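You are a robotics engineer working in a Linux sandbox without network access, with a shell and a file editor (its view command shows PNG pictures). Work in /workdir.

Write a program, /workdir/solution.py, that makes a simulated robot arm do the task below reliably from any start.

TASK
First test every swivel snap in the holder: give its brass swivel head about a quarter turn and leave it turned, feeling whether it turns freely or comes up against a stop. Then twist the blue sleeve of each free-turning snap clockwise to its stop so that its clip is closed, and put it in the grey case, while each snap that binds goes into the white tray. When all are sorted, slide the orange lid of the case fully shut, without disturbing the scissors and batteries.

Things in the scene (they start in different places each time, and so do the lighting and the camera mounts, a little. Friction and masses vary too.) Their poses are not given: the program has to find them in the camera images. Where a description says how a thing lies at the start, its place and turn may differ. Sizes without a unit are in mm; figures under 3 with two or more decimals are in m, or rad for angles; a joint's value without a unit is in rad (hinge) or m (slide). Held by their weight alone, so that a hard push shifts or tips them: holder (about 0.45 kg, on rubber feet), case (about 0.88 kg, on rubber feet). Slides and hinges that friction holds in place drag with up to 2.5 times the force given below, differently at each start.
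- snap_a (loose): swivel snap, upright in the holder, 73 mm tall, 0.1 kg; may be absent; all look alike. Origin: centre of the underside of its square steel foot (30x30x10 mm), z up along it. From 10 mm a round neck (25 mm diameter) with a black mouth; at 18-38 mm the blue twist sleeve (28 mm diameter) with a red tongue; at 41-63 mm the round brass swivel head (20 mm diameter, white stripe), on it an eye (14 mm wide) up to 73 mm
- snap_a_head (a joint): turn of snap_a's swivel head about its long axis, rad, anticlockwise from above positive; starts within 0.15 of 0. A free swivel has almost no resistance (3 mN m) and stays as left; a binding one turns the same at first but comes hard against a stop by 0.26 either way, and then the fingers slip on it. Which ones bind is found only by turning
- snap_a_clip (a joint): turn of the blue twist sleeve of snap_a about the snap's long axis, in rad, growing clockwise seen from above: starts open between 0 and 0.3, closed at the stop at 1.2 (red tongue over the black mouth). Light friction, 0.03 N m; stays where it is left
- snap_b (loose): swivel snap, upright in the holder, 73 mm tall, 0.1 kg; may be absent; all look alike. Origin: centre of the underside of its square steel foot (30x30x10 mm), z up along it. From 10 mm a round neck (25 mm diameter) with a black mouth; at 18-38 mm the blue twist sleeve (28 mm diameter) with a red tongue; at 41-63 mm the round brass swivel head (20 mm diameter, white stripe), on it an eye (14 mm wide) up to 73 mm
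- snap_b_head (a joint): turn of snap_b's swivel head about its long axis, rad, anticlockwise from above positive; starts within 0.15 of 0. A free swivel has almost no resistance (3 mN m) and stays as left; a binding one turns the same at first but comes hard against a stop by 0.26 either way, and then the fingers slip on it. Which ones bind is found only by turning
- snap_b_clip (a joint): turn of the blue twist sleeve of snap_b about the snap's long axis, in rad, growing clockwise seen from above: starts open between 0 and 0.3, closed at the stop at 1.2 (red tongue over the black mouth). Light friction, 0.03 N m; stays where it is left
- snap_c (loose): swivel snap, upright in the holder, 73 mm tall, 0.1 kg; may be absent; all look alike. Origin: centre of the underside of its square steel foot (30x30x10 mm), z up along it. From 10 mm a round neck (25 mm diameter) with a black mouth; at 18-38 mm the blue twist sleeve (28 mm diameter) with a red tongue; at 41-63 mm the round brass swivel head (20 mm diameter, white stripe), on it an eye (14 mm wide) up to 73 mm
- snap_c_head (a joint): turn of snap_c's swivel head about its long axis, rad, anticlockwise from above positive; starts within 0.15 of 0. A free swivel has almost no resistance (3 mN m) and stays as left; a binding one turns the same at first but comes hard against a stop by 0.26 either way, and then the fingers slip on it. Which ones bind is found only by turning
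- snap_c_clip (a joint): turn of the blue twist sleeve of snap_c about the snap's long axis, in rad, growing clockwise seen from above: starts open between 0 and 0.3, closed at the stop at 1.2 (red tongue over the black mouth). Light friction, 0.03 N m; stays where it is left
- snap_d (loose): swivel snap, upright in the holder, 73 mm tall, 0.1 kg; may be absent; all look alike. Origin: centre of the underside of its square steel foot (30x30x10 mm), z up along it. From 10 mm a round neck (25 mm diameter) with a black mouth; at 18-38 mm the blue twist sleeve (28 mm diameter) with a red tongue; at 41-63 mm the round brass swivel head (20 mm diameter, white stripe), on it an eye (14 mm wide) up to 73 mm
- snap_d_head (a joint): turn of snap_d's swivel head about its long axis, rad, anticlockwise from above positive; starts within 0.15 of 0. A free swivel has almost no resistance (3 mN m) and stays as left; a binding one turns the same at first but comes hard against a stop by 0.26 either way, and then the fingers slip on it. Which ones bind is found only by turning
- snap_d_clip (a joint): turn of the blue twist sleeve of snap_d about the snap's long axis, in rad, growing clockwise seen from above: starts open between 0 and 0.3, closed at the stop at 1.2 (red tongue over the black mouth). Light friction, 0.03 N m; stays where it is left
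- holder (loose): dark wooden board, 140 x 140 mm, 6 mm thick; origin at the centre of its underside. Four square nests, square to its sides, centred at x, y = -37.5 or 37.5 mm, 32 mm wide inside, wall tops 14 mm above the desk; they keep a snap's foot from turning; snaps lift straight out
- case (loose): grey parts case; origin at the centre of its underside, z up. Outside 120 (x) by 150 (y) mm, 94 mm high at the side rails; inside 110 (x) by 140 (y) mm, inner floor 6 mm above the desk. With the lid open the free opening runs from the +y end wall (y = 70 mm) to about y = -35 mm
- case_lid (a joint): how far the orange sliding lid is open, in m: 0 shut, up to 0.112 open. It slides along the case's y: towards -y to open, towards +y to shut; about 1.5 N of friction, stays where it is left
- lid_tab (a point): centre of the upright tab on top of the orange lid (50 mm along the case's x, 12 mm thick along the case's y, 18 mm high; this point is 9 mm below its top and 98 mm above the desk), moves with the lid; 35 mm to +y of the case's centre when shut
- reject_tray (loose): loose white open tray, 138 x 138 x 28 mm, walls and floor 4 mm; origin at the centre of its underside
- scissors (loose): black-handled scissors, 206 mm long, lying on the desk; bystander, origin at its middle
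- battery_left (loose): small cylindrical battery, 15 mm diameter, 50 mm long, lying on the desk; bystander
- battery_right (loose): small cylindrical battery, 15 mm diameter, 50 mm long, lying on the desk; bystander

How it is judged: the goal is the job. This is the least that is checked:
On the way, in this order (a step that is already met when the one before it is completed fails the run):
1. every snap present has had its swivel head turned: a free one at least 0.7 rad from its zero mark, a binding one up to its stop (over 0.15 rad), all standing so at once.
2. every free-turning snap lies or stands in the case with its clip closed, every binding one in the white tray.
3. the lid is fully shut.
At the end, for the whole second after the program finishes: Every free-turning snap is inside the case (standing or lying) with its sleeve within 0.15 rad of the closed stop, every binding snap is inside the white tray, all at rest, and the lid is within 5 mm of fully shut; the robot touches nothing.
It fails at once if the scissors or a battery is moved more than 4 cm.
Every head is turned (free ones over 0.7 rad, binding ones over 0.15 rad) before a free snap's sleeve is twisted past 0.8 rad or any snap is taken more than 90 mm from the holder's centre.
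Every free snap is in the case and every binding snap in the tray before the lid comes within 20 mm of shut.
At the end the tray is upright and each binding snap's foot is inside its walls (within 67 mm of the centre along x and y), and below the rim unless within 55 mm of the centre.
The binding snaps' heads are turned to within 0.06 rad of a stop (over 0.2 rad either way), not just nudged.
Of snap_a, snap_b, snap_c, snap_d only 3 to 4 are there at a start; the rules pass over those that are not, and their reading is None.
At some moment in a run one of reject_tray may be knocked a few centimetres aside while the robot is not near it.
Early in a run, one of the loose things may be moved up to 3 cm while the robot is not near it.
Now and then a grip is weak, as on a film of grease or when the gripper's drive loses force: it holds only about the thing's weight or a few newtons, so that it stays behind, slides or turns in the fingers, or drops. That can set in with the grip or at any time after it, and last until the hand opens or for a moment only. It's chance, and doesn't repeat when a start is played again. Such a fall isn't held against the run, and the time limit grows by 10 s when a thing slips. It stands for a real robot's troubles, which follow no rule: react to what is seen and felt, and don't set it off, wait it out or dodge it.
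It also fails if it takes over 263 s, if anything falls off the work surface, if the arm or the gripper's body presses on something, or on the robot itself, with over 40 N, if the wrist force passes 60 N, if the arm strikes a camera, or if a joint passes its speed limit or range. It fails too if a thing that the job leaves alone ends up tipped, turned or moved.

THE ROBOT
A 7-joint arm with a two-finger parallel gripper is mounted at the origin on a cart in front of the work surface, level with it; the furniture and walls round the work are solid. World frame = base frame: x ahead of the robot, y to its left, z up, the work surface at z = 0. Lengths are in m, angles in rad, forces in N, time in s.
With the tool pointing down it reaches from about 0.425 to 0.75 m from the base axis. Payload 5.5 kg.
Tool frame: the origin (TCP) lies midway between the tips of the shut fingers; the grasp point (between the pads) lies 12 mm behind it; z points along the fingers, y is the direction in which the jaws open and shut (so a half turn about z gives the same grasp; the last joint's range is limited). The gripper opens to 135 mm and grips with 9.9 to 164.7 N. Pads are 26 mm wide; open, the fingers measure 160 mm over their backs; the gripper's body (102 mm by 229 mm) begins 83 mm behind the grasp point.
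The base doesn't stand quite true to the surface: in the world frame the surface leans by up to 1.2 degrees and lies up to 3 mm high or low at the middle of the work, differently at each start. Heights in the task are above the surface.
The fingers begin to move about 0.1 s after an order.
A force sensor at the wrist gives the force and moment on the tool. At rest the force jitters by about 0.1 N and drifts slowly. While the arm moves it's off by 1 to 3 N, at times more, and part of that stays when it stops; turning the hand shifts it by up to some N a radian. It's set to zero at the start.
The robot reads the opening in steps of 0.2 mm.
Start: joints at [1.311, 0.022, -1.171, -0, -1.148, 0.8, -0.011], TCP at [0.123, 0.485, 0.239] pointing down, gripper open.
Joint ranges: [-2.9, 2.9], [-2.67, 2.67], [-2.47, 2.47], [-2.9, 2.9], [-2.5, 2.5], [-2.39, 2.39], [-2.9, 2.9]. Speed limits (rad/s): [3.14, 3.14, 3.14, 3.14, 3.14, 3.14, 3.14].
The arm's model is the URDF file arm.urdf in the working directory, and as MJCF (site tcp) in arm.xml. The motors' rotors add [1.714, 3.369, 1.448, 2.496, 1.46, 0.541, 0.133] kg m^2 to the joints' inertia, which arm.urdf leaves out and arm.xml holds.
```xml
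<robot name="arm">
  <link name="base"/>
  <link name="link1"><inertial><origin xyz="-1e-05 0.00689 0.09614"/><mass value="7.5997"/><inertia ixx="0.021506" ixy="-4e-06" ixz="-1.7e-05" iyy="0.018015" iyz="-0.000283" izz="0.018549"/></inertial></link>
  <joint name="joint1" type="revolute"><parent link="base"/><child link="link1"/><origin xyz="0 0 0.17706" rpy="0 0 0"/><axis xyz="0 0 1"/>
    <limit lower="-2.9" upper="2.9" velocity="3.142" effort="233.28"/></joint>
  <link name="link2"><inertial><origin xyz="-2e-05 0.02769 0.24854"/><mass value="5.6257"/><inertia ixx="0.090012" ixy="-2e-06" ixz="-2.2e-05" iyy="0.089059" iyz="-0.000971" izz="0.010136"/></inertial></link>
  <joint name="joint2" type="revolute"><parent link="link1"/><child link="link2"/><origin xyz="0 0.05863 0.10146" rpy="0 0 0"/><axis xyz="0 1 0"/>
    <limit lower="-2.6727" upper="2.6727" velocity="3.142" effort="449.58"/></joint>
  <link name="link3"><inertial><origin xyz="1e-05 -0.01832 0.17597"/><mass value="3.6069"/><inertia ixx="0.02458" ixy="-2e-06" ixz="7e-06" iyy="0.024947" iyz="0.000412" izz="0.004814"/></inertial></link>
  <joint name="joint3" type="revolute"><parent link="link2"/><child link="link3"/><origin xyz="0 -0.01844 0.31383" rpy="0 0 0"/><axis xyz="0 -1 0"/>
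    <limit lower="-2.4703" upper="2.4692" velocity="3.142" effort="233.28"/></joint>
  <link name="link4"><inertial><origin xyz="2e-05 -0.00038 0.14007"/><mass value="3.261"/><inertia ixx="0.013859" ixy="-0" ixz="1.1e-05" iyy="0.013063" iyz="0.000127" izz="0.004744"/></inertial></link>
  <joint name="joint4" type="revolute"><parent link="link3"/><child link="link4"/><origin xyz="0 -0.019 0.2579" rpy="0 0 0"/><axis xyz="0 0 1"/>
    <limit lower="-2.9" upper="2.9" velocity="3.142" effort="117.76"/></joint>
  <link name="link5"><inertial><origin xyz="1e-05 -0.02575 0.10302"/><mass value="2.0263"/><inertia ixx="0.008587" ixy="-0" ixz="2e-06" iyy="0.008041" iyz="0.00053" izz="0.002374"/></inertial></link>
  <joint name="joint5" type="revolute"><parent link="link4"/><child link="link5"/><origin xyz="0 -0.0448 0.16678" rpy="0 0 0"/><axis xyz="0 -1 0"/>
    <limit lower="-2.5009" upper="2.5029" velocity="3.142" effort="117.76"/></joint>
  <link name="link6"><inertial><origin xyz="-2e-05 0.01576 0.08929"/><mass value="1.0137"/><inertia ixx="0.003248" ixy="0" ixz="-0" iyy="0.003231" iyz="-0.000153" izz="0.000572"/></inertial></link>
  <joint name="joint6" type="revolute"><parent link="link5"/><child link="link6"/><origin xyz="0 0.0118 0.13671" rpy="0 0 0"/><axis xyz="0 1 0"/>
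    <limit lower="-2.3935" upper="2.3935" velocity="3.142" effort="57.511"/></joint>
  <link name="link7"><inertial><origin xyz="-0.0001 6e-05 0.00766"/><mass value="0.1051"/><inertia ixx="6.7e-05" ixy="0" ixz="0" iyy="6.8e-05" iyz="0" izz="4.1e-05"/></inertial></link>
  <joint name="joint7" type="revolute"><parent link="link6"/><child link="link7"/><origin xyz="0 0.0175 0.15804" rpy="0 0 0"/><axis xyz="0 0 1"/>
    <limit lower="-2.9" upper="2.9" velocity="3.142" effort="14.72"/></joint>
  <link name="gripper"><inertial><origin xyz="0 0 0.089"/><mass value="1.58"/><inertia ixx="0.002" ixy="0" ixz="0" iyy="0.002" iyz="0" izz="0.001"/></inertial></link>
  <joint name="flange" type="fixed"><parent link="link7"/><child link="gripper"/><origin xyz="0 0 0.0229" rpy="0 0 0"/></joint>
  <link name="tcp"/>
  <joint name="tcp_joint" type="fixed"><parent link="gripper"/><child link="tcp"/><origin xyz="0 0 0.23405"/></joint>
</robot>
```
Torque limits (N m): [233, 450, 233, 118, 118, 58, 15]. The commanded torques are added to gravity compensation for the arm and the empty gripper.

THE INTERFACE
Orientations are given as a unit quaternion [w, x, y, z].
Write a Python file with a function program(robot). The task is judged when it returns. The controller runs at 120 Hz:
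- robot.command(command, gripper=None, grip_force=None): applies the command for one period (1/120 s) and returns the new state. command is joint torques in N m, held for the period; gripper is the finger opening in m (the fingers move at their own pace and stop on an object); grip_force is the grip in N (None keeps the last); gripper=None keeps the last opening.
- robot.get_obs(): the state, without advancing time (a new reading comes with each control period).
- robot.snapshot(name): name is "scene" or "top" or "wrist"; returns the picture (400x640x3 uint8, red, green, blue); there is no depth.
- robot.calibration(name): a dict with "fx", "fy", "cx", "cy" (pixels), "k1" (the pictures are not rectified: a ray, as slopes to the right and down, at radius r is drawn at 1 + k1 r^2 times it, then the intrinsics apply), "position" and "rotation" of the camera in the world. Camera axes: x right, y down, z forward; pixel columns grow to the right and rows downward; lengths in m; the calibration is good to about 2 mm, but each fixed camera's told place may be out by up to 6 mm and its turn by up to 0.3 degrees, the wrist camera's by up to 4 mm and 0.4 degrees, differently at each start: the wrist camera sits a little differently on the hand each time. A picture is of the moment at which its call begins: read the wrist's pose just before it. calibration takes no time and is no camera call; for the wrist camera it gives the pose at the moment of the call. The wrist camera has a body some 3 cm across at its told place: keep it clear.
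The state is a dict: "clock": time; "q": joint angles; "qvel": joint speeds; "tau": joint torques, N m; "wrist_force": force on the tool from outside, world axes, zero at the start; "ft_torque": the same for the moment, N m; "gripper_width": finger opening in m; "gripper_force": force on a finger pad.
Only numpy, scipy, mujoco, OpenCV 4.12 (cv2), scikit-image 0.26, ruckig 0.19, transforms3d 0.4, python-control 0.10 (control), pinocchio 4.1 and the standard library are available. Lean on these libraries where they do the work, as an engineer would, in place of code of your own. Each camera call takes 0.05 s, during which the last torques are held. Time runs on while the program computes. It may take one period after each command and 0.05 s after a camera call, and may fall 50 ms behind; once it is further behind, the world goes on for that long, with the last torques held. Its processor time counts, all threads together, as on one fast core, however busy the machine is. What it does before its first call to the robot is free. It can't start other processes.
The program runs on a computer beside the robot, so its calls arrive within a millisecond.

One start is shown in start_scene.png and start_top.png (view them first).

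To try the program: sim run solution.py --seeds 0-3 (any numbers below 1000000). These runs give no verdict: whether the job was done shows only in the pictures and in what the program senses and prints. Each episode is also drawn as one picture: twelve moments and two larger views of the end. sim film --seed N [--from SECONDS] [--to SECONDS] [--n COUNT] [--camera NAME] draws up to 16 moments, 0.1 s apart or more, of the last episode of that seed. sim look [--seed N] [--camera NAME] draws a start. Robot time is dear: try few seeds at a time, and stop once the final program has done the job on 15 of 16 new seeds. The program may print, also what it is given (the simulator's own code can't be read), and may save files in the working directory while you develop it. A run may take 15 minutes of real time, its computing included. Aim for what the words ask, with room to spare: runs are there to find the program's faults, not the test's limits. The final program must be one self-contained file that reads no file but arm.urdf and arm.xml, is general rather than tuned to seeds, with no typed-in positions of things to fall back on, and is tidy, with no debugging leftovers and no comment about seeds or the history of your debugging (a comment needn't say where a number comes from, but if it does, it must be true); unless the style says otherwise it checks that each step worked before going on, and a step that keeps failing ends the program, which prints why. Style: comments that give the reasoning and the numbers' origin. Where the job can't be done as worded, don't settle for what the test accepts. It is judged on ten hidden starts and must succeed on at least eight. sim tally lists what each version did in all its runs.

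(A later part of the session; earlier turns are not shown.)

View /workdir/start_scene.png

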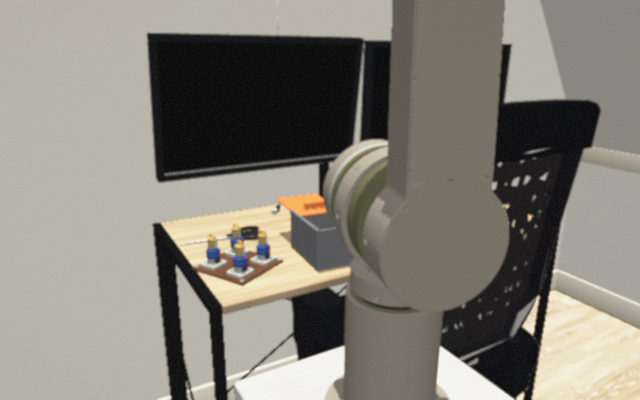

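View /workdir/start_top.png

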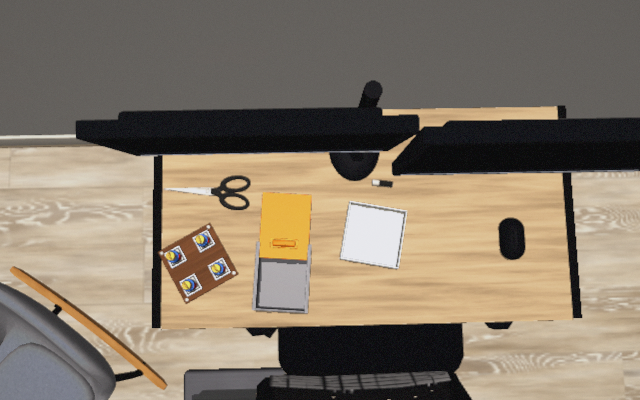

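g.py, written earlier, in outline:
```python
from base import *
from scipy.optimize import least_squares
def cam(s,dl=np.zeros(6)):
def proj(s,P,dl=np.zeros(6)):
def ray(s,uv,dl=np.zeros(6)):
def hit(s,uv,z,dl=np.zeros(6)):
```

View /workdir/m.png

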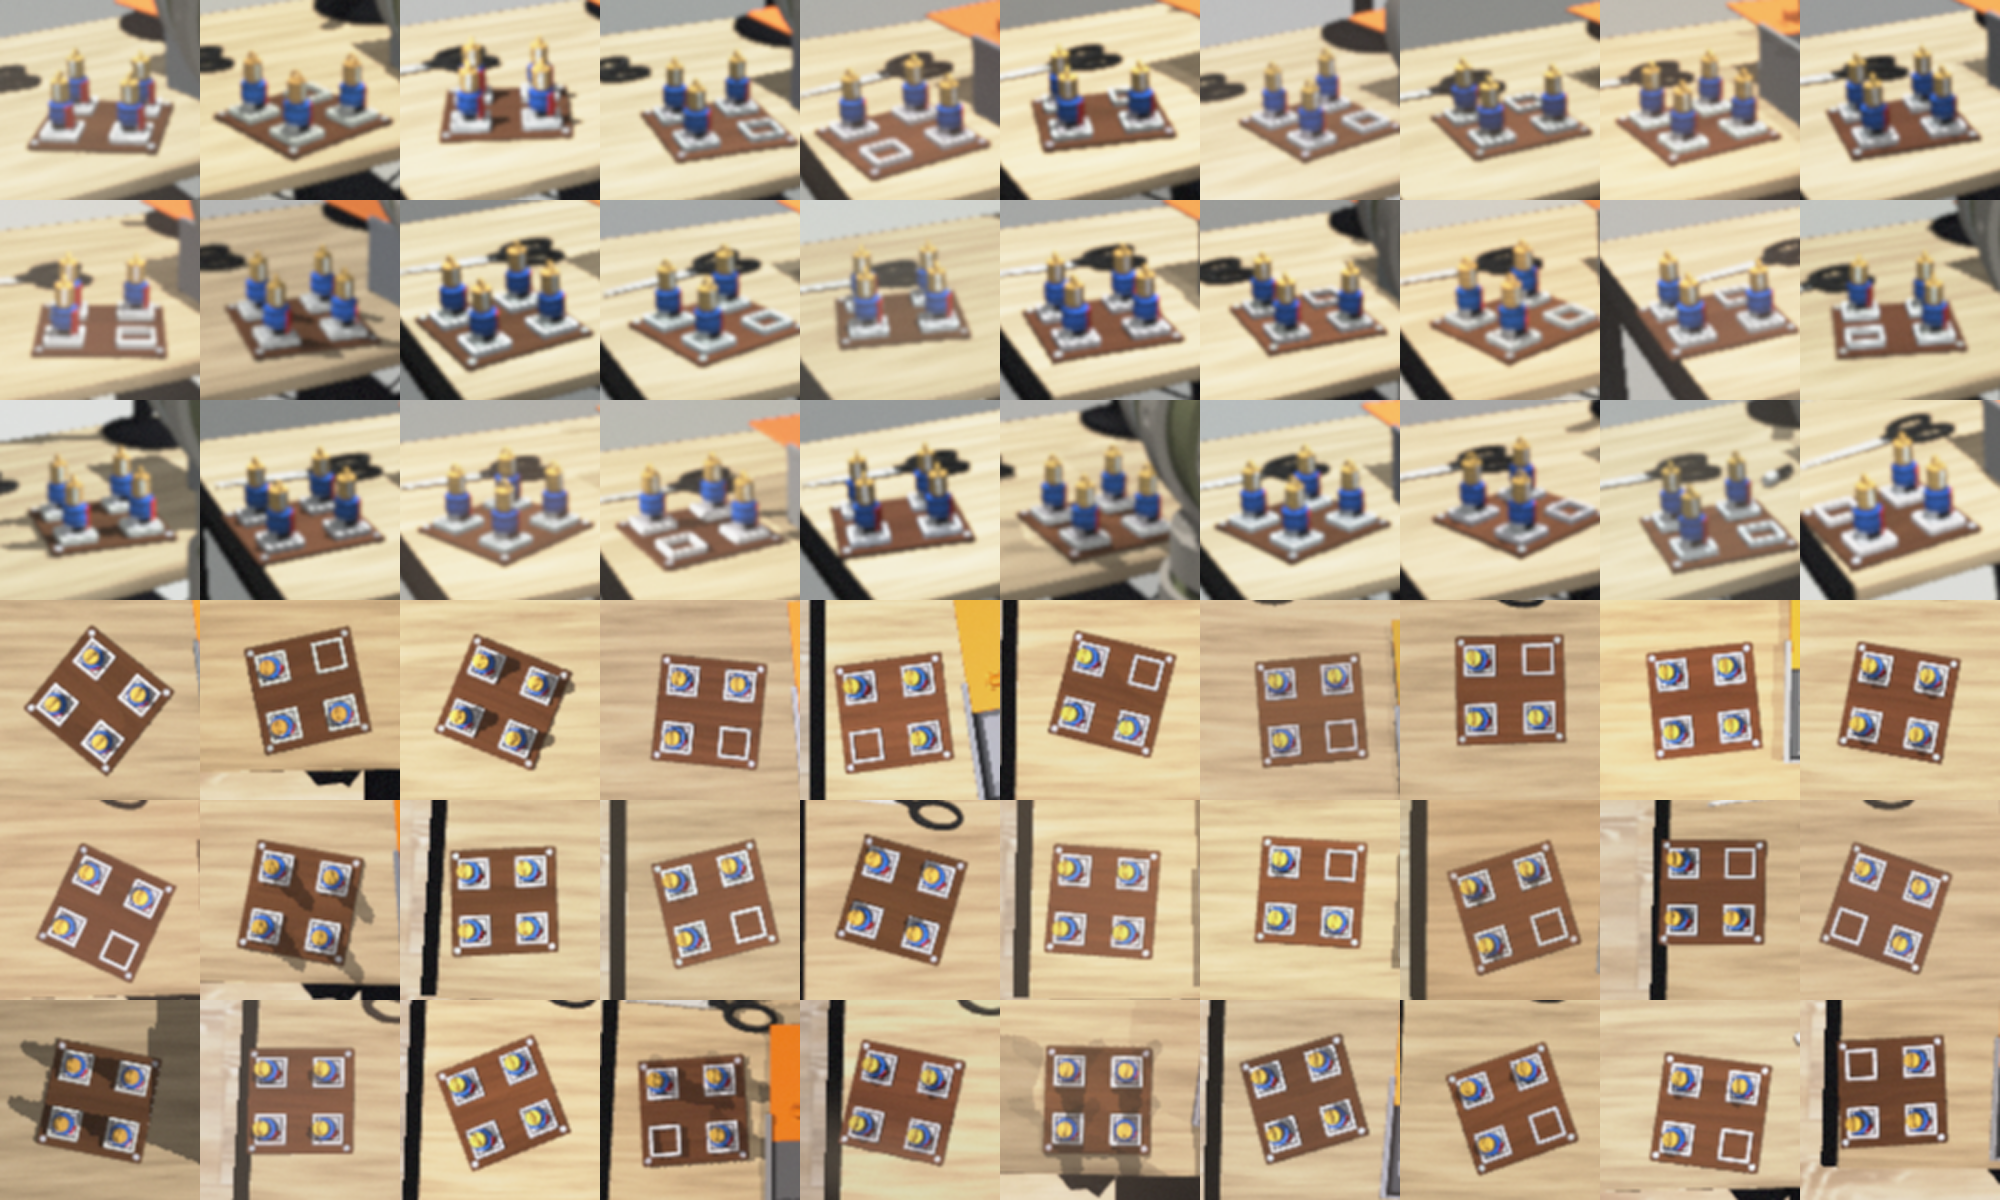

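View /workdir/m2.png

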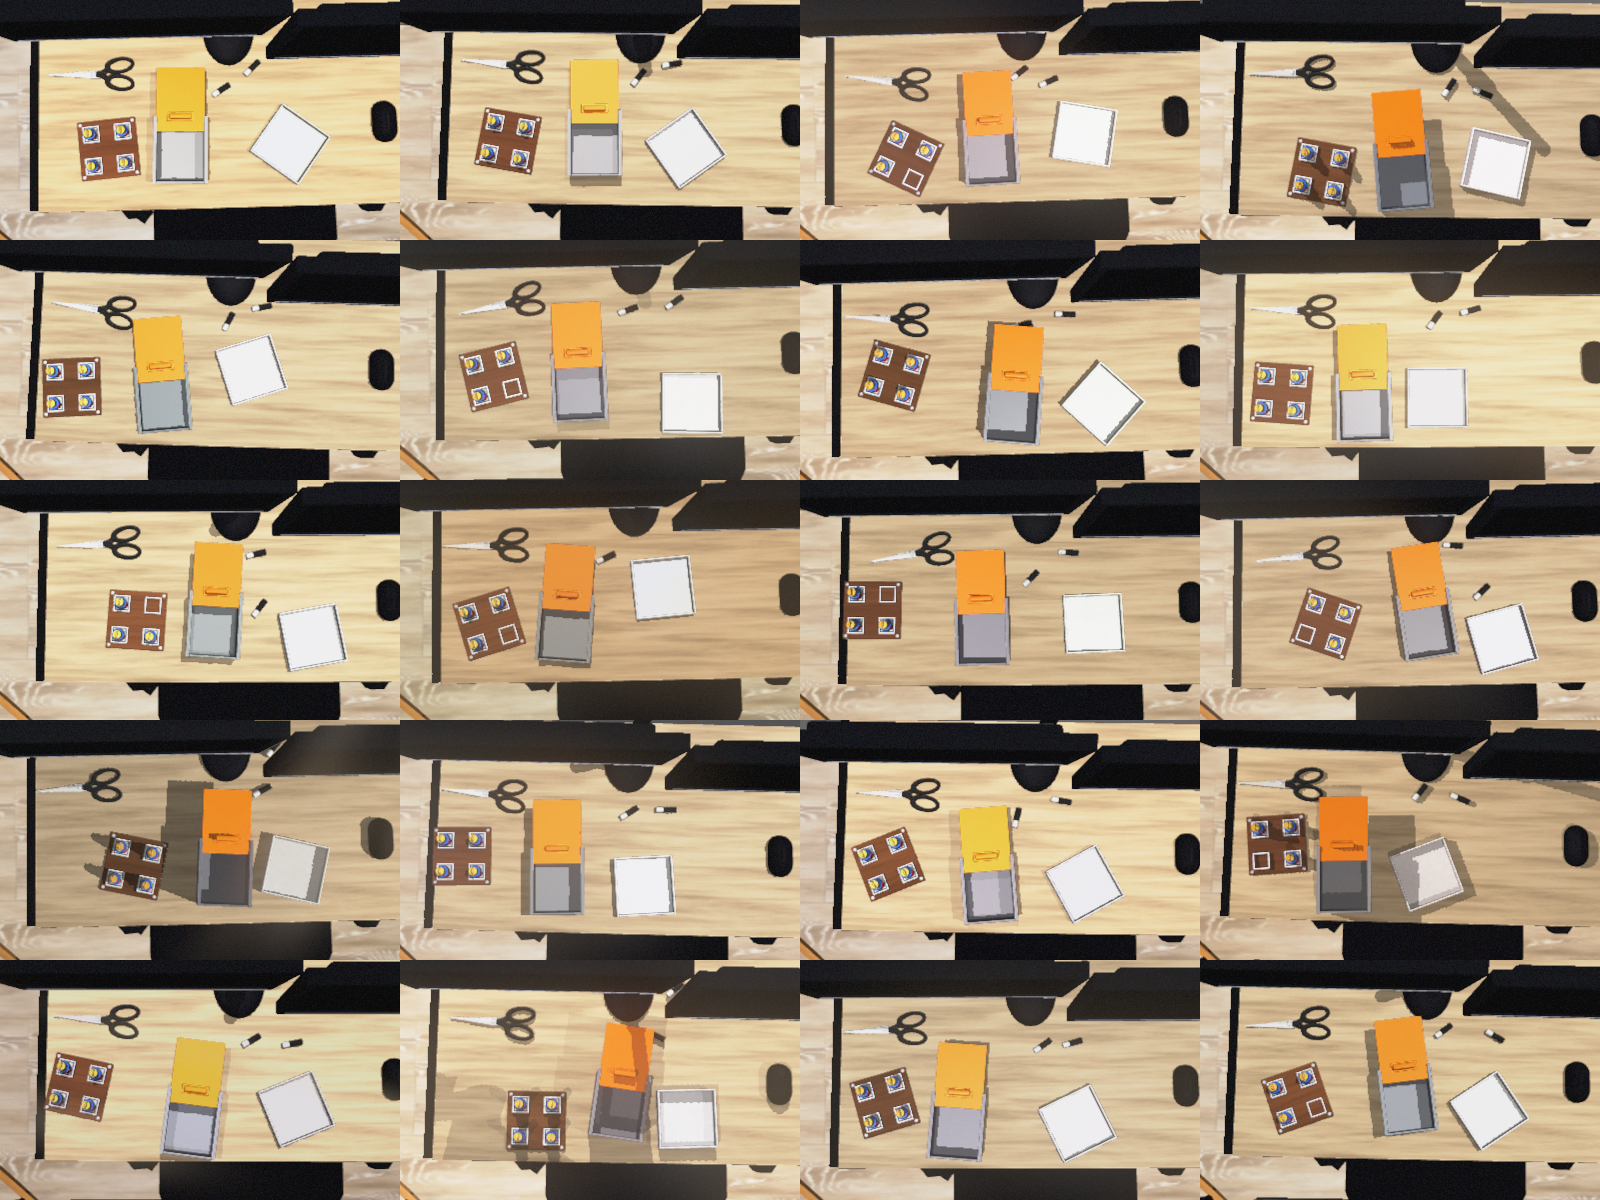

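```bash
cd /workdir; for s in $(seq 0 29); do f=$(sim look --seed $s --camera wrist | awk '{print $2}'); mv $f d/look/wrist_$s.png; done; python3 - <<'E'
from g import *
t=[cv2.imread(f'd/look/wrist_{s}.png') for s in range(30)]
cv2.imwrite('m.png',np.vstack([np.hstack([cv2.resize(x,(320,200),interpolation=cv2.INTER_AREA) for x in t[i:i+6]]) for i in range(0,30,6)]))
for s,im in enumerate(t):
    a,b=chroma(im[...,::-1]);print(s,im[370:,100:500].mean((0,1)).round(),im[370:,100:500].std((0,1)).round(1),'body %.2f %.2f floor %.2f %.2f'%(a[370:].mean(),b[370:].mean(),np.median(a[20:150,520:]),np.median(b[20:150,520:])))
P,dl=pickle.load(open('d/ba.pkl','rb'))
def tri(obs):
    A=np.zeros((3,3));b=np.zeros(3)
    for i,uv in obs:
        p,r=ray(S[i],uv,dl);r/=np.linalg.norm(r);Q=np.eye(3)-np.outer(r,r);A+=Q;b+=Q@p
    return np.linalg.solve(A,b)
f=lambda u,v:((u+.5)/2.5-.5,(v%1000+.5)/2.5-.5)
print('lidL',tri([(8,f(741,556)),(13,f(503,1507))]),'lidR',tri([(8,f(1077,510)),(13,f(722,1411))]))
print('caseL',tri([(8,f(649,188)),(13,f(305,1299))]))
for n,i,uv,z in [('lidL',8,(741,556),.093),('lidR',8,(1077,510),.093),('cL',8,(649,188),.098),('cR',8,(1076,123),.098),('bL',8,(734,663),.098),('bR',8,(1107,614),.098),('farL',13,(664,1712),.093),('farR',13,(861,1632),.093),('fL',13,(503,1507),.093),('fR',13,(722,1411),.093)]: print(n,hit(S[i],f(*uv),z,dl))
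for z in (.12,.14,.16): print('mon',hit(S[13],f(600,1850),z,dl),hit(S[13],f(1590,1628),z,dl))
# finger outline in tool frame, on plane x=+13mm
s=S[8];p,R=s['T']
for uv in [(515,604),(560,604),(380,790),(490,740),(50,788),(1232,606),(1285,600),(1540,790),(1370,735),(1385,740)]:
    c,r=ray(s,f(*uv),dl);c=R.T@(c-p);r=R.T@r;print(uv,(c+r*(.013-c[0])/r[0])*1e3)
cv2.imwrite('m2.png',cv2.resize(S[15]['im'][10:170,140:300,::-1],None,fx=5,fy=5,interpolation=cv2.INTER_CUBIC))
E
```

View /workdir/m.png

View /workdir/m2.png

```text
0 [62. 65. 65.] [3.  3.  2.9] body 0.01 0.04 floor 0.07 0.12
1 [69. 73. 78.] [4.8 5.  5.3] body 0.06 0.06 floor 0.10 0.16
2 [58. 61. 62.] [3.1 3.  3. ] body 0.02 0.05 floor 0.08 0.13
3 [63. 67. 69.] [3.  2.9 2.9] body 0.03 0.05 floor 0.07 0.14
4 [58. 61. 62.] [3.1 3.1 3. ] body 0.02 0.05 floor 0.07 0.11
5 [54. 57. 59.] [3.9 4.  4. ] body 0.03 0.06 floor 0.05 0.10
6 [55. 58. 59.] [3.2 3.1 3.1] body 0.01 0.05 floor 0.08 0.13
7 [49. 51. 52.] [3.8 3.7 3.6] body 0.02 0.04 floor 0.08 0.12
8 [56. 61. 65.] [3.2 3.1 3. ] body 0.06 0.07 floor 0.06 0.09
9 [55. 58. 60.] [3.2 3.1 3.1] body 0.02 0.05 floor 0.08 0.12
10 [61. 66. 68.] [3.5 3.4 3.4] body 0.04 0.07 floor 0.09 0.16
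11 [67. 70. 74.] [2.8 2.8 2.7] body 0.05 0.04 floor 0.07 0.12
12 [58. 61. 61.] [3.5 3.6 3.5] body 0.01 0.04 floor 0.06 0.11
13 [65. 68. 69.] [2.9 2.9 2.8] body 0.02 0.04 floor 0.07 0.13
14 [55. 58. 60.] [3.2 3.2 3.1] body 0.04 0.05 floor 0.09 0.13
15 [53. 55. 56.] [4.1 4.  4.1] body 0.02 0.04 floor 0.07 0.11
16 [57. 59. 60.] [3.7 3.7 3.6] body 0.02 0.04 floor 0.07 0.11
17 [61. 67. 70.] [3.  2.9 2.8] body 0.05 0.08 floor 0.05 0.18
18 [56. 60. 62.] [3.2 3.1 3. ] body 0.04 0.06 floor 0.09 0.15
19 [63. 66. 68.] [3.  2.9 2.8] body 0.03 0.04 floor 0.07 0.13
20 [58. 62. 63.] [3.1 3.1 3. ] body 0.02 0.06 floor 0.07 0.13
21 [67. 71. 73.] [10.2 11.  11.4] body 0.02 0.05 floor 0.06 0.12
22 [57. 60. 62.] [4.  4.2 4.1] body 0.03 0.06 floor 0.07 0.11
23 [68. 74. 78.] [4.2 4.5 4.4] body 0.04 0.08 floor 0.08 0.17
24 [53. 55. 56.] [3.3 3.2 3.1] body 0.03 0.04 floor 0.08 0.11
25 [55. 58. 60.] [3.2 3.1 3.1] body 0.04 0.04 floor 0.08 0.14
26 [65. 67. 69.] [2.9 2.9 2.8] body 0.02 0.04 floor 0.07 0.12
27 [70. 73. 76.] [8.4 9.1 9.1] body 0.04 0.03 floor 0.07 0.11
28 [69. 71. 72.] [3.4 3.4 3.4] body 0.01 0.03 floor 0.08 0.13
29 [56. 59. 62.] [3.2 3.1 3. ] body 0.04 0.05 floor 0.09 0.14
lidL [ 0.5473 -0.3496  0.0891] lidR [ 0.5302 -0.2453  0.0955]
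caseL [ 0.4348 -0.3738  0.093 ]
lidL [ 0.5458 -0.3495  0.093 ]
lidR [ 0.531  -0.2445  0.093 ]
cL [ 0.4347 -0.3733  0.098 ]
cR [ 0.4174 -0.2546  0.098 ]
bL [ 0.5803 -0.3521  0.098 ]
bR [ 0.564  -0.2337  0.098 ]
farL [ 0.6892 -0.3292  0.093 ]
farR [ 0.6731 -0.2215  0.093 ]
fL [ 0.5449 -0.3479  0.093 ]
fR [ 0.5317 -0.2456  0.093 ]
mon [ 0.7473 -0.3866  0.12  ] [0.7902 0.1391 0.12  ]
mon [ 0.7216 -0.375   0.14  ] [0.7619 0.1188 0.14  ]
mon [ 0.6959 -0.3634  0.16  ] [0.7336 0.0984 0.16  ]
(515, 604) [ 13.     -78.9329  -2.9414]
(560, 604) [ 13.     -69.7776  -3.0022]
(380, 790) [ 13.     -80.6042 -70.2222]
(490, 740) [ 13.     -68.9784 -56.5905]
(50, 788) [  13.     -127.8692  -70.3149]
(1232, 606) [13.     65.7549 -5.9048]
(1285, 600) [13.     78.0196 -2.9939]
(1540, 790) [ 13.      81.4144 -72.8694]
(1370, 735) [ 13.      65.643  -57.1054]
(1385, 740) [ 13.      67.1278 -58.6546]
```

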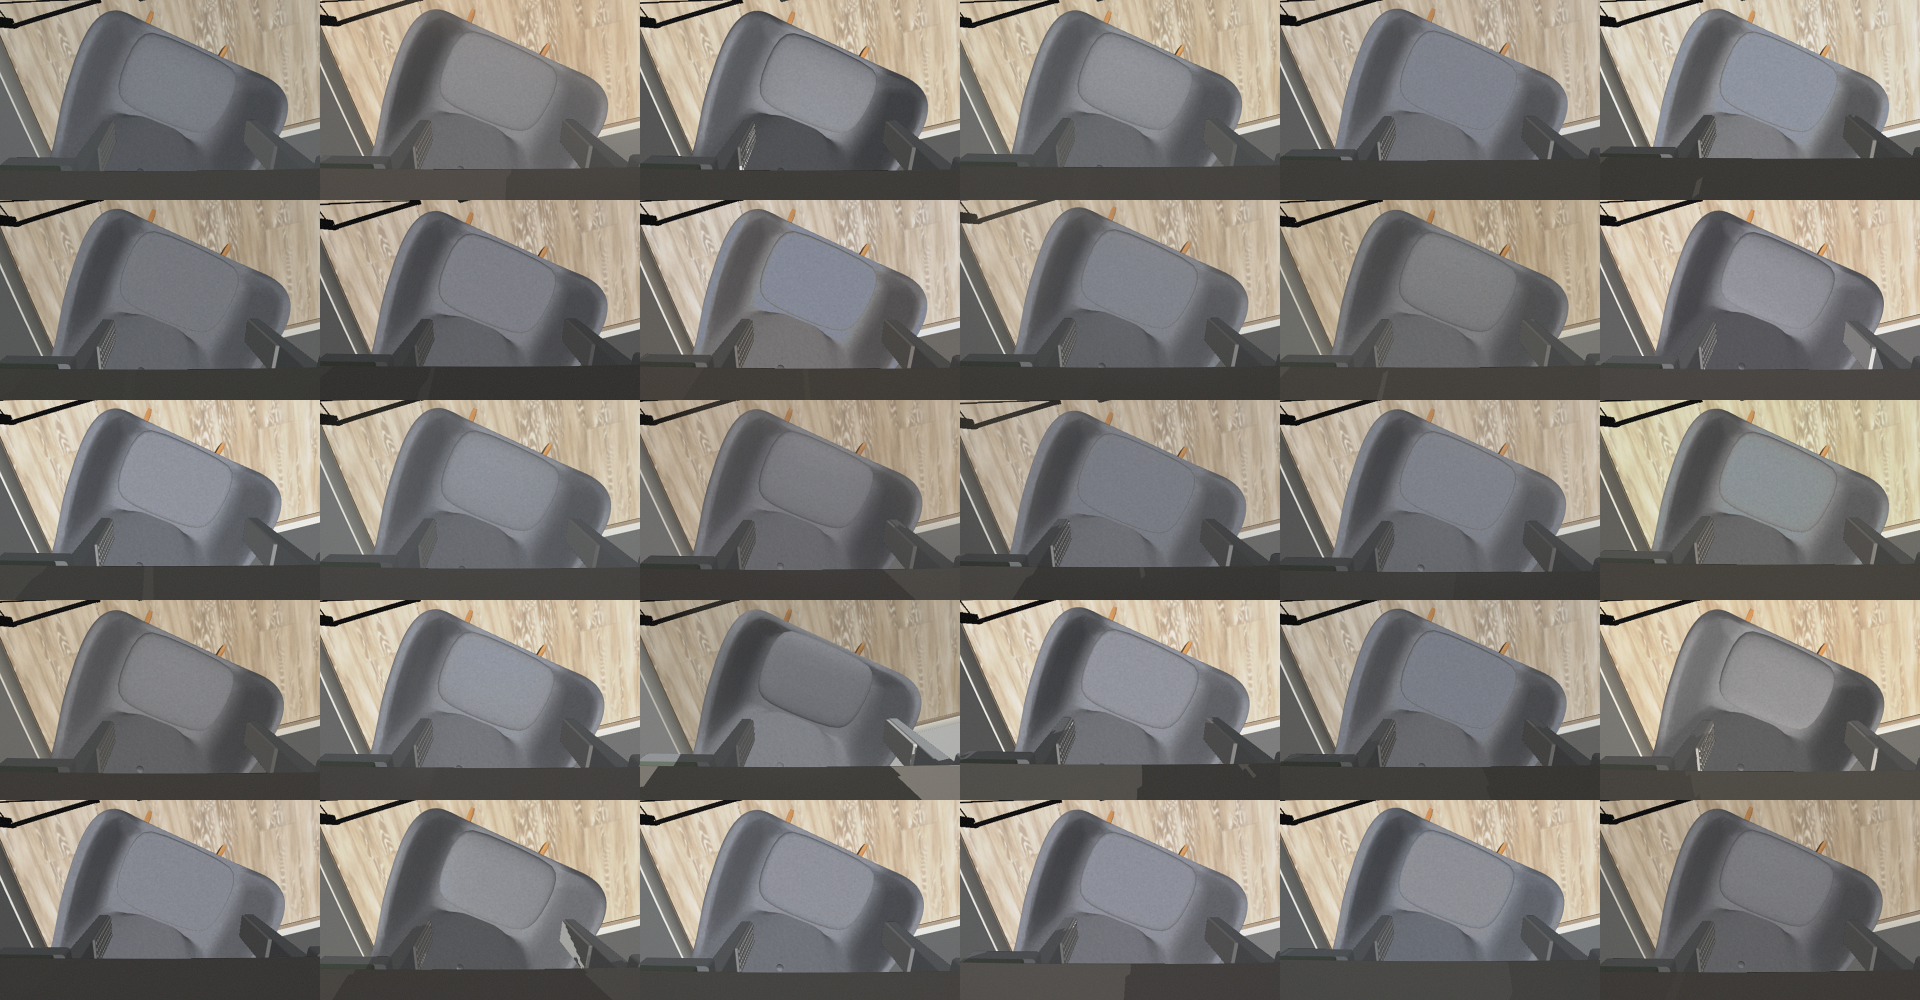

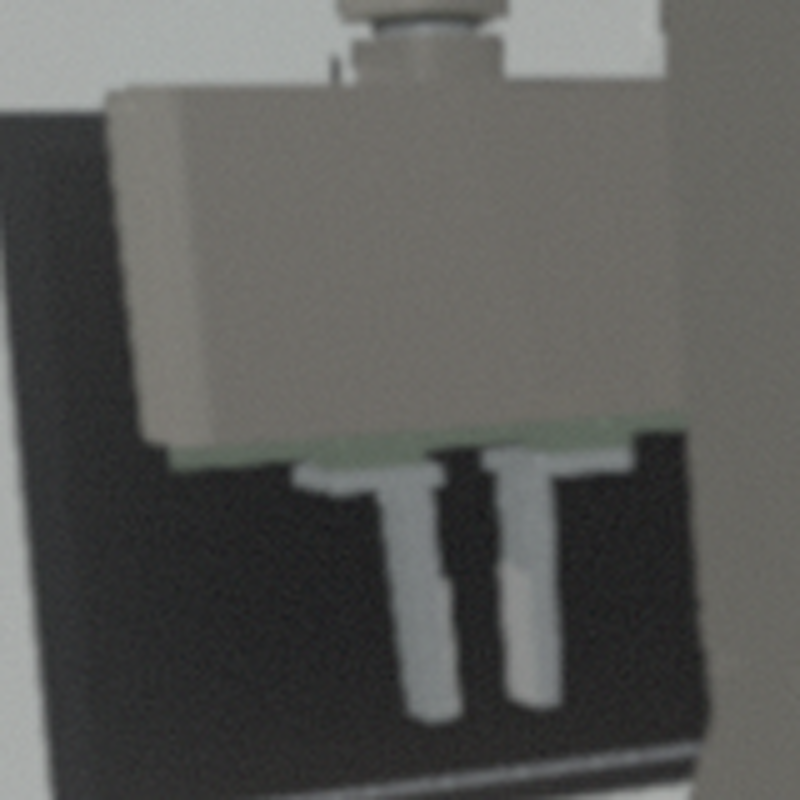

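```bash
cd /workdir; cat > s1_head.py <<'E'
"""Test the swivel snaps, sort them into the case and the tray, and shut the case.

Plan
  1. Find holder, case and tray roughly in the top picture.
  2. Look at the holder's four corner dots from several hand poses. That gives the wrist
     camera's true mount and the desk's lean; from then on everything is in the desk's frame.
  3. Turn every head. A snap counts as free or binding only when feel and picture agree.
  4. Take the binding snaps to the tray, then close and take the free ones to the case.
     A snap that is lost on the way is looked for and picked up again.
  5. Push the lid shut and look that it is.

Lengths are in m, angles in rad. "Given" marks figures from the task's description,
"measured" those taken from camera pictures or the arm's own readings.
"""
from dataclasses import dataclass

import cv2
import mujoco
import numpy as np
import ruckig
from scipy.ndimage import map_coordinates
from scipy.optimize import least_squares, linear_sum_assignment
from scipy.spatial.transform import Rotation

cv2.setNumThreads(1)        # all threads' time counts, so more of them gain nothing

DT = 1 / 120

# Snap, heights above the underside of its foot (given).
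FOOT_HALF, FOOT_TOP = 0.015, 0.010
SLEEVE_R, SLEEVE_MID, SLEEVE_TOP = 0.014, 0.028, 0.038
HEAD_R, HEAD_MID, SNAP_TOP = 0.010, 0.052, 0.073
CLIP_TRAVEL, CLIP_START = 1.2, 0.15     # the sleeve's stop, and the middle of its start range
HEAD_STOP = 0.26
NEST_PLAY = 0.07            # a 30 mm foot turns this far either way in a 32 mm nest
# Fingertip heights: 3 mm up the sleeve; and on the head, 7 mm clear of the sleeve.
SLEEVE_GRIP, HEAD_GRIP = 0.021, 0.045

# Holder (given, but for the white corner dots, which are measured).
BOARD_HALF, BOARD_TOP, NEST_TOP = 0.070, 0.006, 0.014
CORNERS = np.array([[1, 1], [-1, 1], [-1, -1], [1, -1]])
NESTS = 0.0375 * CORNERS
DOTS = np.c_[0.062 * CORNERS, np.full(4, BOARD_TOP)]
DOT_R = 0.004

# Case, in its own frame. Given, but for the lid's outline and the rails, which overhang the
# inside by about 3 mm (measured).
CASE_HALF, CASE_TOP, CASE_FLOOR = (0.060, 0.075), 0.094, 0.006
CASE_INSIDE, RAIL_INSIDE = (0.055, 0.070), 0.052
LID_HALF, LID_LENGTH, LID_TOP, LID_EDGE_OPEN = 0.0545, 0.145, 0.089, -0.035
TAB_SHUT, TAB_HALF, TAB_TOP = 0.035, 0.006, 0.107

# Tray (given).
TRAY_HALF, TRAY_INSIDE, TRAY_TOP, TRAY_FLOOR = 0.069, 0.065, 0.028, 0.004

# Hand. Given, but for the carriage plates that the fingers hang from (measured).
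PAD_HALF, FINGER_THICK, GRASP_DEPTH, FULL_OPEN = 0.013, 0.0125, 0.012, 0.135
BODY_HALF = (0.051, 0.1145)
CARRIAGE_HEIGHT, CARRIAGE_HALF, CARRIAGE_REACH = 0.085, 0.023, 0.047

LOOK_Z = 0.135              # empty fingertips pass 28 mm above the lid's tab, the tallest thing
CARRY_Z = 0.127             # underside of a carried snap: 20 mm above the tab


class Failure(Exception):
    """A step could not be done; the text says why."""


def wrap(angle, period=2 * np.pi):
    return (angle + period / 2) % period - period / 2


def heading(angle):
    return np.array([np.cos(angle), np.sin(angle)])


def turned(points, angle):
    """Points (..., 2 or 3) turned anticlockwise about z."""
    out = np.array(points, float)
    c, s = np.cos(angle), np.sin(angle)
    out[..., :2] = out[..., :2] @ np.array([[c, s], [-s, c]])
    return out


def placed(points, pose):
    """Points of a thing's frame in the desk's frame; pose is (x, y, yaw)."""
    out = turned(points, pose[2])
    out[..., :2] += pose[:2]
    return out


def local(xy, pose):
    return turned(np.asarray(xy)[..., :2] - pose[:2], -pose[2])


def box(xs, ys, zs):
    return np.array([[x, y, z] for x in xs for y in ys for z in zs])


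def rectangle(x0, x1, y0, y1):
    return np.array([[x0, y0], [x1, y0], [x1, y1], [x0, y1]])


def square(half):
    return rectangle(-half, half, -half, half)


E
cat > s2_arm.py <<'E'
# ---------------------------------------------------------------------------------- the arm

class Arm:
    """Cartesian moves by computed torque.

    A hand pose is (x, y, z, yaw, tilt about x, tilt about y) in the desk's frame. At yaw 0
    the jaws lie along y and the wrist camera is on the robot's side.
    """

    DOWN = np.diag([-1.0, 1.0, -1.0])
    # Joint friction, fitted to logged torques. The dry part is refined while moving.
    DRY = np.array([11.6, 32.0, 16.0, 8.3, 5.5, 4.75, 0.92])
    VISCOUS = np.array([5.3, 13.5, 5.7, 5.4, 3.7, 1.8, 0.5])
    TORQUE_LIMIT = np.array([233, 450, 233, 118, 118, 58, 15])
    BANDWIDTH = 35.0        # rad/s, a twentieth of the control rate

    def __init__(self, robot):
        self.model = mujoco.MjModel.from_xml_path("arm.xml")
        self.model.opt.gravity[:] = 0       # the robot compensates gravity itself
        self.data = mujoco.MjData(self.model)
        self.planner = ruckig.Ruckig(6, DT)
        self.robot = robot
        self.obs = robot.get_obs()
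        self.q_ref, self.v_ref = self.obs["q"].copy(), np.zeros(7)
        self.integral, self.dry = np.zeros(7), self.DRY.copy()
        self.opening = self.grip_force = None
        self.set_desk(np.zeros(3))

    def set_desk(self, desk):
        """Take the desk's frame as (lean about x, lean about y, height under the base)."""
        self.desk = np.array(desk)
        self.desk_rotation, self.desk_origin = desk_frame(desk)
        position, rotation = self.forward(self.q_ref)
        rotation = self.desk_rotation.T @ rotation
        tilt = Rotation.align_vectors([-rotation[:, 2]], [[0, 0, 1]])[0]
        spin = tilt.inv().as_matrix() @ rotation @ self.DOWN
        self.pose = np.r_[self.desk_rotation.T @ (position - self.desk_origin),
                          np.arctan2(spin[1, 0], spin[0, 0]), tilt.as_rotvec()[:2]]

    def forward(self, q):
        self.data.qpos[:] = q
        mujoco.mj_kinematics(self.model, self.data)
        return self.data.site_xpos[0].copy(), self.data.site_xmat[0].reshape(3, 3).copy()

    def inverse(self, pose):
        """Joint angles for a pose near the present one, by Newton steps."""
        position = self.desk_rotation @ pose[:3] + self.desk_origin
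        tilt, spin = Rotation.from_rotvec([[pose[4], pose[5], 0], [0, 0, pose[3]]]).as_matrix()
        rotation = self.desk_rotation @ tilt @ spin @ self.DOWN
        # The spare freedom: joint 5 keeps its start angle and straightens for a long reach,
        # which keeps the elbow high, above the chair's back.
        far = np.clip((np.hypot(*pose[:2]) - 0.52) / 0.3, 0, 1)
        q5 = -1.148 + 0.8 * far ** 2 * (3 - 2 * far)
        q, jacobian = self.q_ref.copy(), np.zeros((7, 7))
        jacobian[6, 4] = 1
        for _ in range(2):
            p, r = self.forward(q)
            mujoco.mj_comPos(self.model, self.data)
            mujoco.mj_jacSite(self.model, self.data, jacobian[:3], jacobian[3:6], 0)
            twist = 0.5 * np.cross(r.T, rotation.T).sum(axis=0)
            q += np.linalg.solve(jacobian, np.r_[position - p, twist, q5 - q[4]])
        return q

    def step(self, pose):
        """Track the pose for one control period."""
        q = self.inverse(pose)
        v = (q - self.q_ref) / DT
        error = self.q_ref - self.obs["q"]
        lag = (v + self.v_ref) / 2 - self.obs["qvel"]
        self.integral = np.clip(self.integral + error * DT, -1e-3, 1e-3)
        self.data.qpos[:], self.data.qvel[:] = self.obs["q"], v
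        mujoco.mj_forward(self.model, self.data)
        mass = np.zeros((7, 7))
        mujoco.mj_fullM(self.model, self.data, mass)
        w = self.BANDWIDTH
        feedback = mass @ (w ** 3 / 8 * self.integral + w ** 2 * error + 1.6 * w * lag)
        # What the feedback has to add to a running joint is friction not yet allowed for.
        running = (np.abs(v) > 0.03) & (v * self.obs["qvel"] > 0)
        self.dry = np.clip(self.dry + 2 * DT * running * np.sign(v) * feedback,
                           0.4 * self.DRY, 1.8 * self.DRY)
        # The error term lets a stuck joint break away towards its target.
        friction = 0.95 * self.dry * np.tanh((v + 10 * error) / 0.003) + self.VISCOUS * v
        torque = mass @ ((v - self.v_ref) / DT) + self.data.qfrc_bias + feedback + friction
        self.q_ref, self.v_ref, self.pose = q, v, np.array(pose)
        self.send(np.clip(torque, -0.8 * self.TORQUE_LIMIT, 0.8 * self.TORQUE_LIMIT))

    def send(self, torque):
        self.obs = self.robot.command(torque, self.opening, self.grip_force)

    def hold(self, seconds):
        for _ in range(round(seconds / DT)):
            self.step(self.pose)

    def rest(self):
        """Settle, then let the joints' friction hold the arm while the program computes."""
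        self.hold(0.1)
        self.integral[:] = 0
        self.send(np.zeros(7))

    def move(self, x=None, y=None, z=None, yaw=None, tilt=(0, 0), speed=0.35, spin=1.6,
             until=None):
        """Go in a straight line, or brake as soon as until() is true; returns whether it was.

        The limits keep the joints under about 60 % of their speed limit.
        """
        goal = [now if new is None else new for now, new in zip(self.pose, (x, y, z, yaw))]
        plan, out = ruckig.InputParameter(6), ruckig.OutputParameter(6)
        plan.current_position, plan.target_position = list(self.pose), goal + list(tilt)
        plan.max_velocity = [speed] * 3 + [spin, 0.5, 0.5]
        plan.max_acceleration = [1.2] * 3 + [7, 2, 2]
        plan.max_jerk = [12] * 3 + [70, 15, 15]
        plan.synchronization = ruckig.Synchronization.Phase
        stopped, working = False, True
        while working:
            working = self.planner.update(plan, out) == ruckig.Result.Working
            out.pass_to_input(plan)
            self.step(np.array(out.new_position))
            if until and not stopped and until():
                stopped = True
                plan.control_interface = ruckig.ControlInterface.Velocity
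                plan.synchronization = ruckig.Synchronization.No
                plan.max_jerk = [10 * jerk for jerk in plan.max_jerk]
        return stopped

    def jaws(self, opening, force=None, wait=True):
        """Order an opening and wait until the fingers are there or stand on something."""
        self.opening, self.grip_force = opening, force
        widths = []
        # The fingers start after 0.1 s (given), so stillness counts only after 0.25 s.
        while wait and len(widths) < 2 / DT:
            self.step(self.pose)
            widths.append(self.width)
            if len(widths) > 0.25 / DT and np.ptp(widths[-12:]) < 0.0003:
                break
        return self.width

    @property
    def width(self):
        return self.obs["gripper_width"]

    def gauge(self, key, direction):
        """A function giving the change of a wrist reading along a direction, to be called once
        a period. The sensor's offset wanders with the pose, so it is zeroed here and now."""
        axis = self.desk_rotation @ direction
        readings = []
        for _ in range(12):
            self.step(self.pose)
            readings.append(self.obs[key] @ axis)
        zero = np.mean(readings[-8:])

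        def change():
            readings.append(self.obs[key] @ axis)
            return np.mean(readings[-3:]) - zero
        return change

    def lower(self, z, speed, force=5.0, also=None):
        """Go down to z unless something is met; returns whether it was. The default force is
        above the sensor's error of 1 to 3 N in motion (given)."""
        push = self.gauge("wrist_force", [0, 0, 1])
        return self.move(z=z, speed=speed, until=lambda: push() > force or bool(also and also()))


def desk_frame(desk):
    return Rotation.from_rotvec([desk[0], desk[1], 0]).as_matrix(), np.array([0, 0, desk[2]])


E
cat > t_arm.py <<'E'
exec(open('s1_head.py').read()+open('s2_arm.py').read())
import time
np.set_printoptions(precision=2,suppress=True,linewidth=200)
class R:
    def __init__(s,k,delay):
        s.m=mujoco.MjModel.from_xml_path('arm.xml');s.m.opt.gravity[:]=0;s.m.opt.timestep=DT/8;s.m.opt.noslip_iterations=5
        s.m.dof_frictionloss[:]=Arm.DRY*k;s.m.dof_damping[:]=Arm.VISCOUS*k;s.d=mujoco.MjData(s.m);s.d.qpos[:]=[1.311, 0.022, -1.171, -0, -1.148, 0.8, -0.011];s.buf=[np.zeros(7)]*delay;s.E=[];s.V=[]
    def get_obs(s): return dict(q=s.d.qpos.copy(),qvel=s.d.qvel+np.random.randn(7)*.0015,gripper_width=0)
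    def command(s,t,*a):
        for i in range(8):
            s.buf.append(t);s.d.qfrc_applied[:]=s.buf.pop(0);mujoco.mj_step(s.m,s.d)
        s.E.append(np.linalg.norm(A.forward(A.q_ref)[0]-A.forward(s.d.qpos)[0])*1e3);s.V.append(abs(s.d.qvel).max());return s.get_obs()
for k,dl in [(1,0),(.7,0),(1.3,0),(1,4),(1,8)]:
    r=R(k,dl);A=Arm(r);o=[]
    for kw in [dict(x=.38,y=.3,z=.2,yaw=.6),dict(x=.5,y=-.1,z=.135,yaw=0),dict(yaw=1.3),dict(x=.46,yaw=0,tilt=(0,-.25)),dict(x=.53),dict(z=.05,speed=.1),dict(yaw=1.5),dict(z=.15),dict(x=.5,y=-.55),dict(z=.12,speed=.02)]:
        n=len(r.E);A.move(**kw);m=max(r.E[n:]);A.rest();o.append((m,r.E[-1],(len(r.E)-n)*DT))
    print(k,dl,max(r.V),A.dry/Arm.DRY,'\n',np.array(o).T)
z=[A.pose[2]];n=len(r.E);A.move(z=0,speed=.03,until=lambda:A.pose[2]<.1);print(A.pose*1e3);A.set_desk([.01,.02,.003]);print(A.pose*1e3, A.inverse(A.pose)-A.q_ref)
import pickle
S,L=pickle.load(open('d/p1.pkl','rb'))
for j in (0,1,6):
    v=L[:,22+j];t=L[:,29+j];k=np.nonzero(abs(v[3:-1])>.1)[0]+3
    print(np.linalg.lstsq(np.c_[t[k],t[k-1],t[k-2],np.sign(v[k]),v[k],v[k]-v[k-1]][:,:5],(v[k+1]-v[k])/DT,rcond=None)[0])
E
python3 t_arm.py
```

```text
1 0 1.6024384502389237 [1.05 1.05 1.05 1.05 1.05 1.05 1.05] 
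 [[0.09 0.08 0.08 0.09 0.08 0.09 0.07 0.09 0.12 0.1 ]
 [0.07 0.08 0.08 0.03 0.05 0.07 0.07 0.07 0.07 0.09]
 [1.24 1.65 1.25 1.25 1.   1.14 1.38 0.8  1.79 1.69]]
0.7 0 1.6015794941227082 [0.69 0.68 0.73 0.73 0.64 0.73 0.67] 
 [[0.39 0.16 0.11 0.3  0.16 0.17 0.08 0.14 0.19 0.18]
 [0.16 0.11 0.1  0.04 0.01 0.08 0.08 0.13 0.11 0.1 ]
 [1.24 1.65 1.25 1.25 1.   1.14 1.38 0.8  1.79 1.69]]
1.3 0 1.604589598156007 [1.42 1.42 1.38 1.37 1.45 1.38 1.43] 
 [[0.59 0.12 0.05 0.41 0.26 0.21 0.07 0.17 0.21 0.14]
 [0.12 0.05 0.05 0.05 0.05 0.07 0.07 0.17 0.03 0.11]
 [1.24 1.65 1.25 1.25 1.   1.14 1.38 0.8  1.79 1.69]]
1 4 1.6036259780100575 [1.05 1.05 1.05 1.05 1.05 1.05 1.05] 
 [[0.16 0.12 0.11 0.11 0.07 0.15 0.11 0.13 0.19 0.15]
 [0.09 0.11 0.11 0.02 0.04 0.11 0.11 0.12 0.1  0.15]
 [1.24 1.65 1.25 1.25 1.   1.14 1.38 0.8  1.79 1.69]]
1 8 1.6034169837380112 [1.04 1.05 1.05 1.04 1.04 1.05 1.05] 
 [[0.19 0.18 0.1  0.1  0.11 0.21 0.18 0.19 0.21 0.2 ]
 [0.14 0.1  0.1  0.04 0.01 0.18 0.15 0.13 0.1  0.15]
 [1.24 1.65 1.25 1.25 1.   1.14 1.38 0.8  1.79 1.69]]
[ 500.   -550.     99.47 1500.     -0.      0.  ]
[ 497.92 -548.96  111.95 1500.    -10.    -20.  ] [ 0.    0.    0.   -0.   -0.01 -0.    0.  ]
[ 0.68 -0.28 -0.11 -3.28 -1.61]
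[ 0.36 -0.11 -0.04 -6.92 -2.98]
[11.86 -4.07 -0.67 -6.52 -3.7 ]
```

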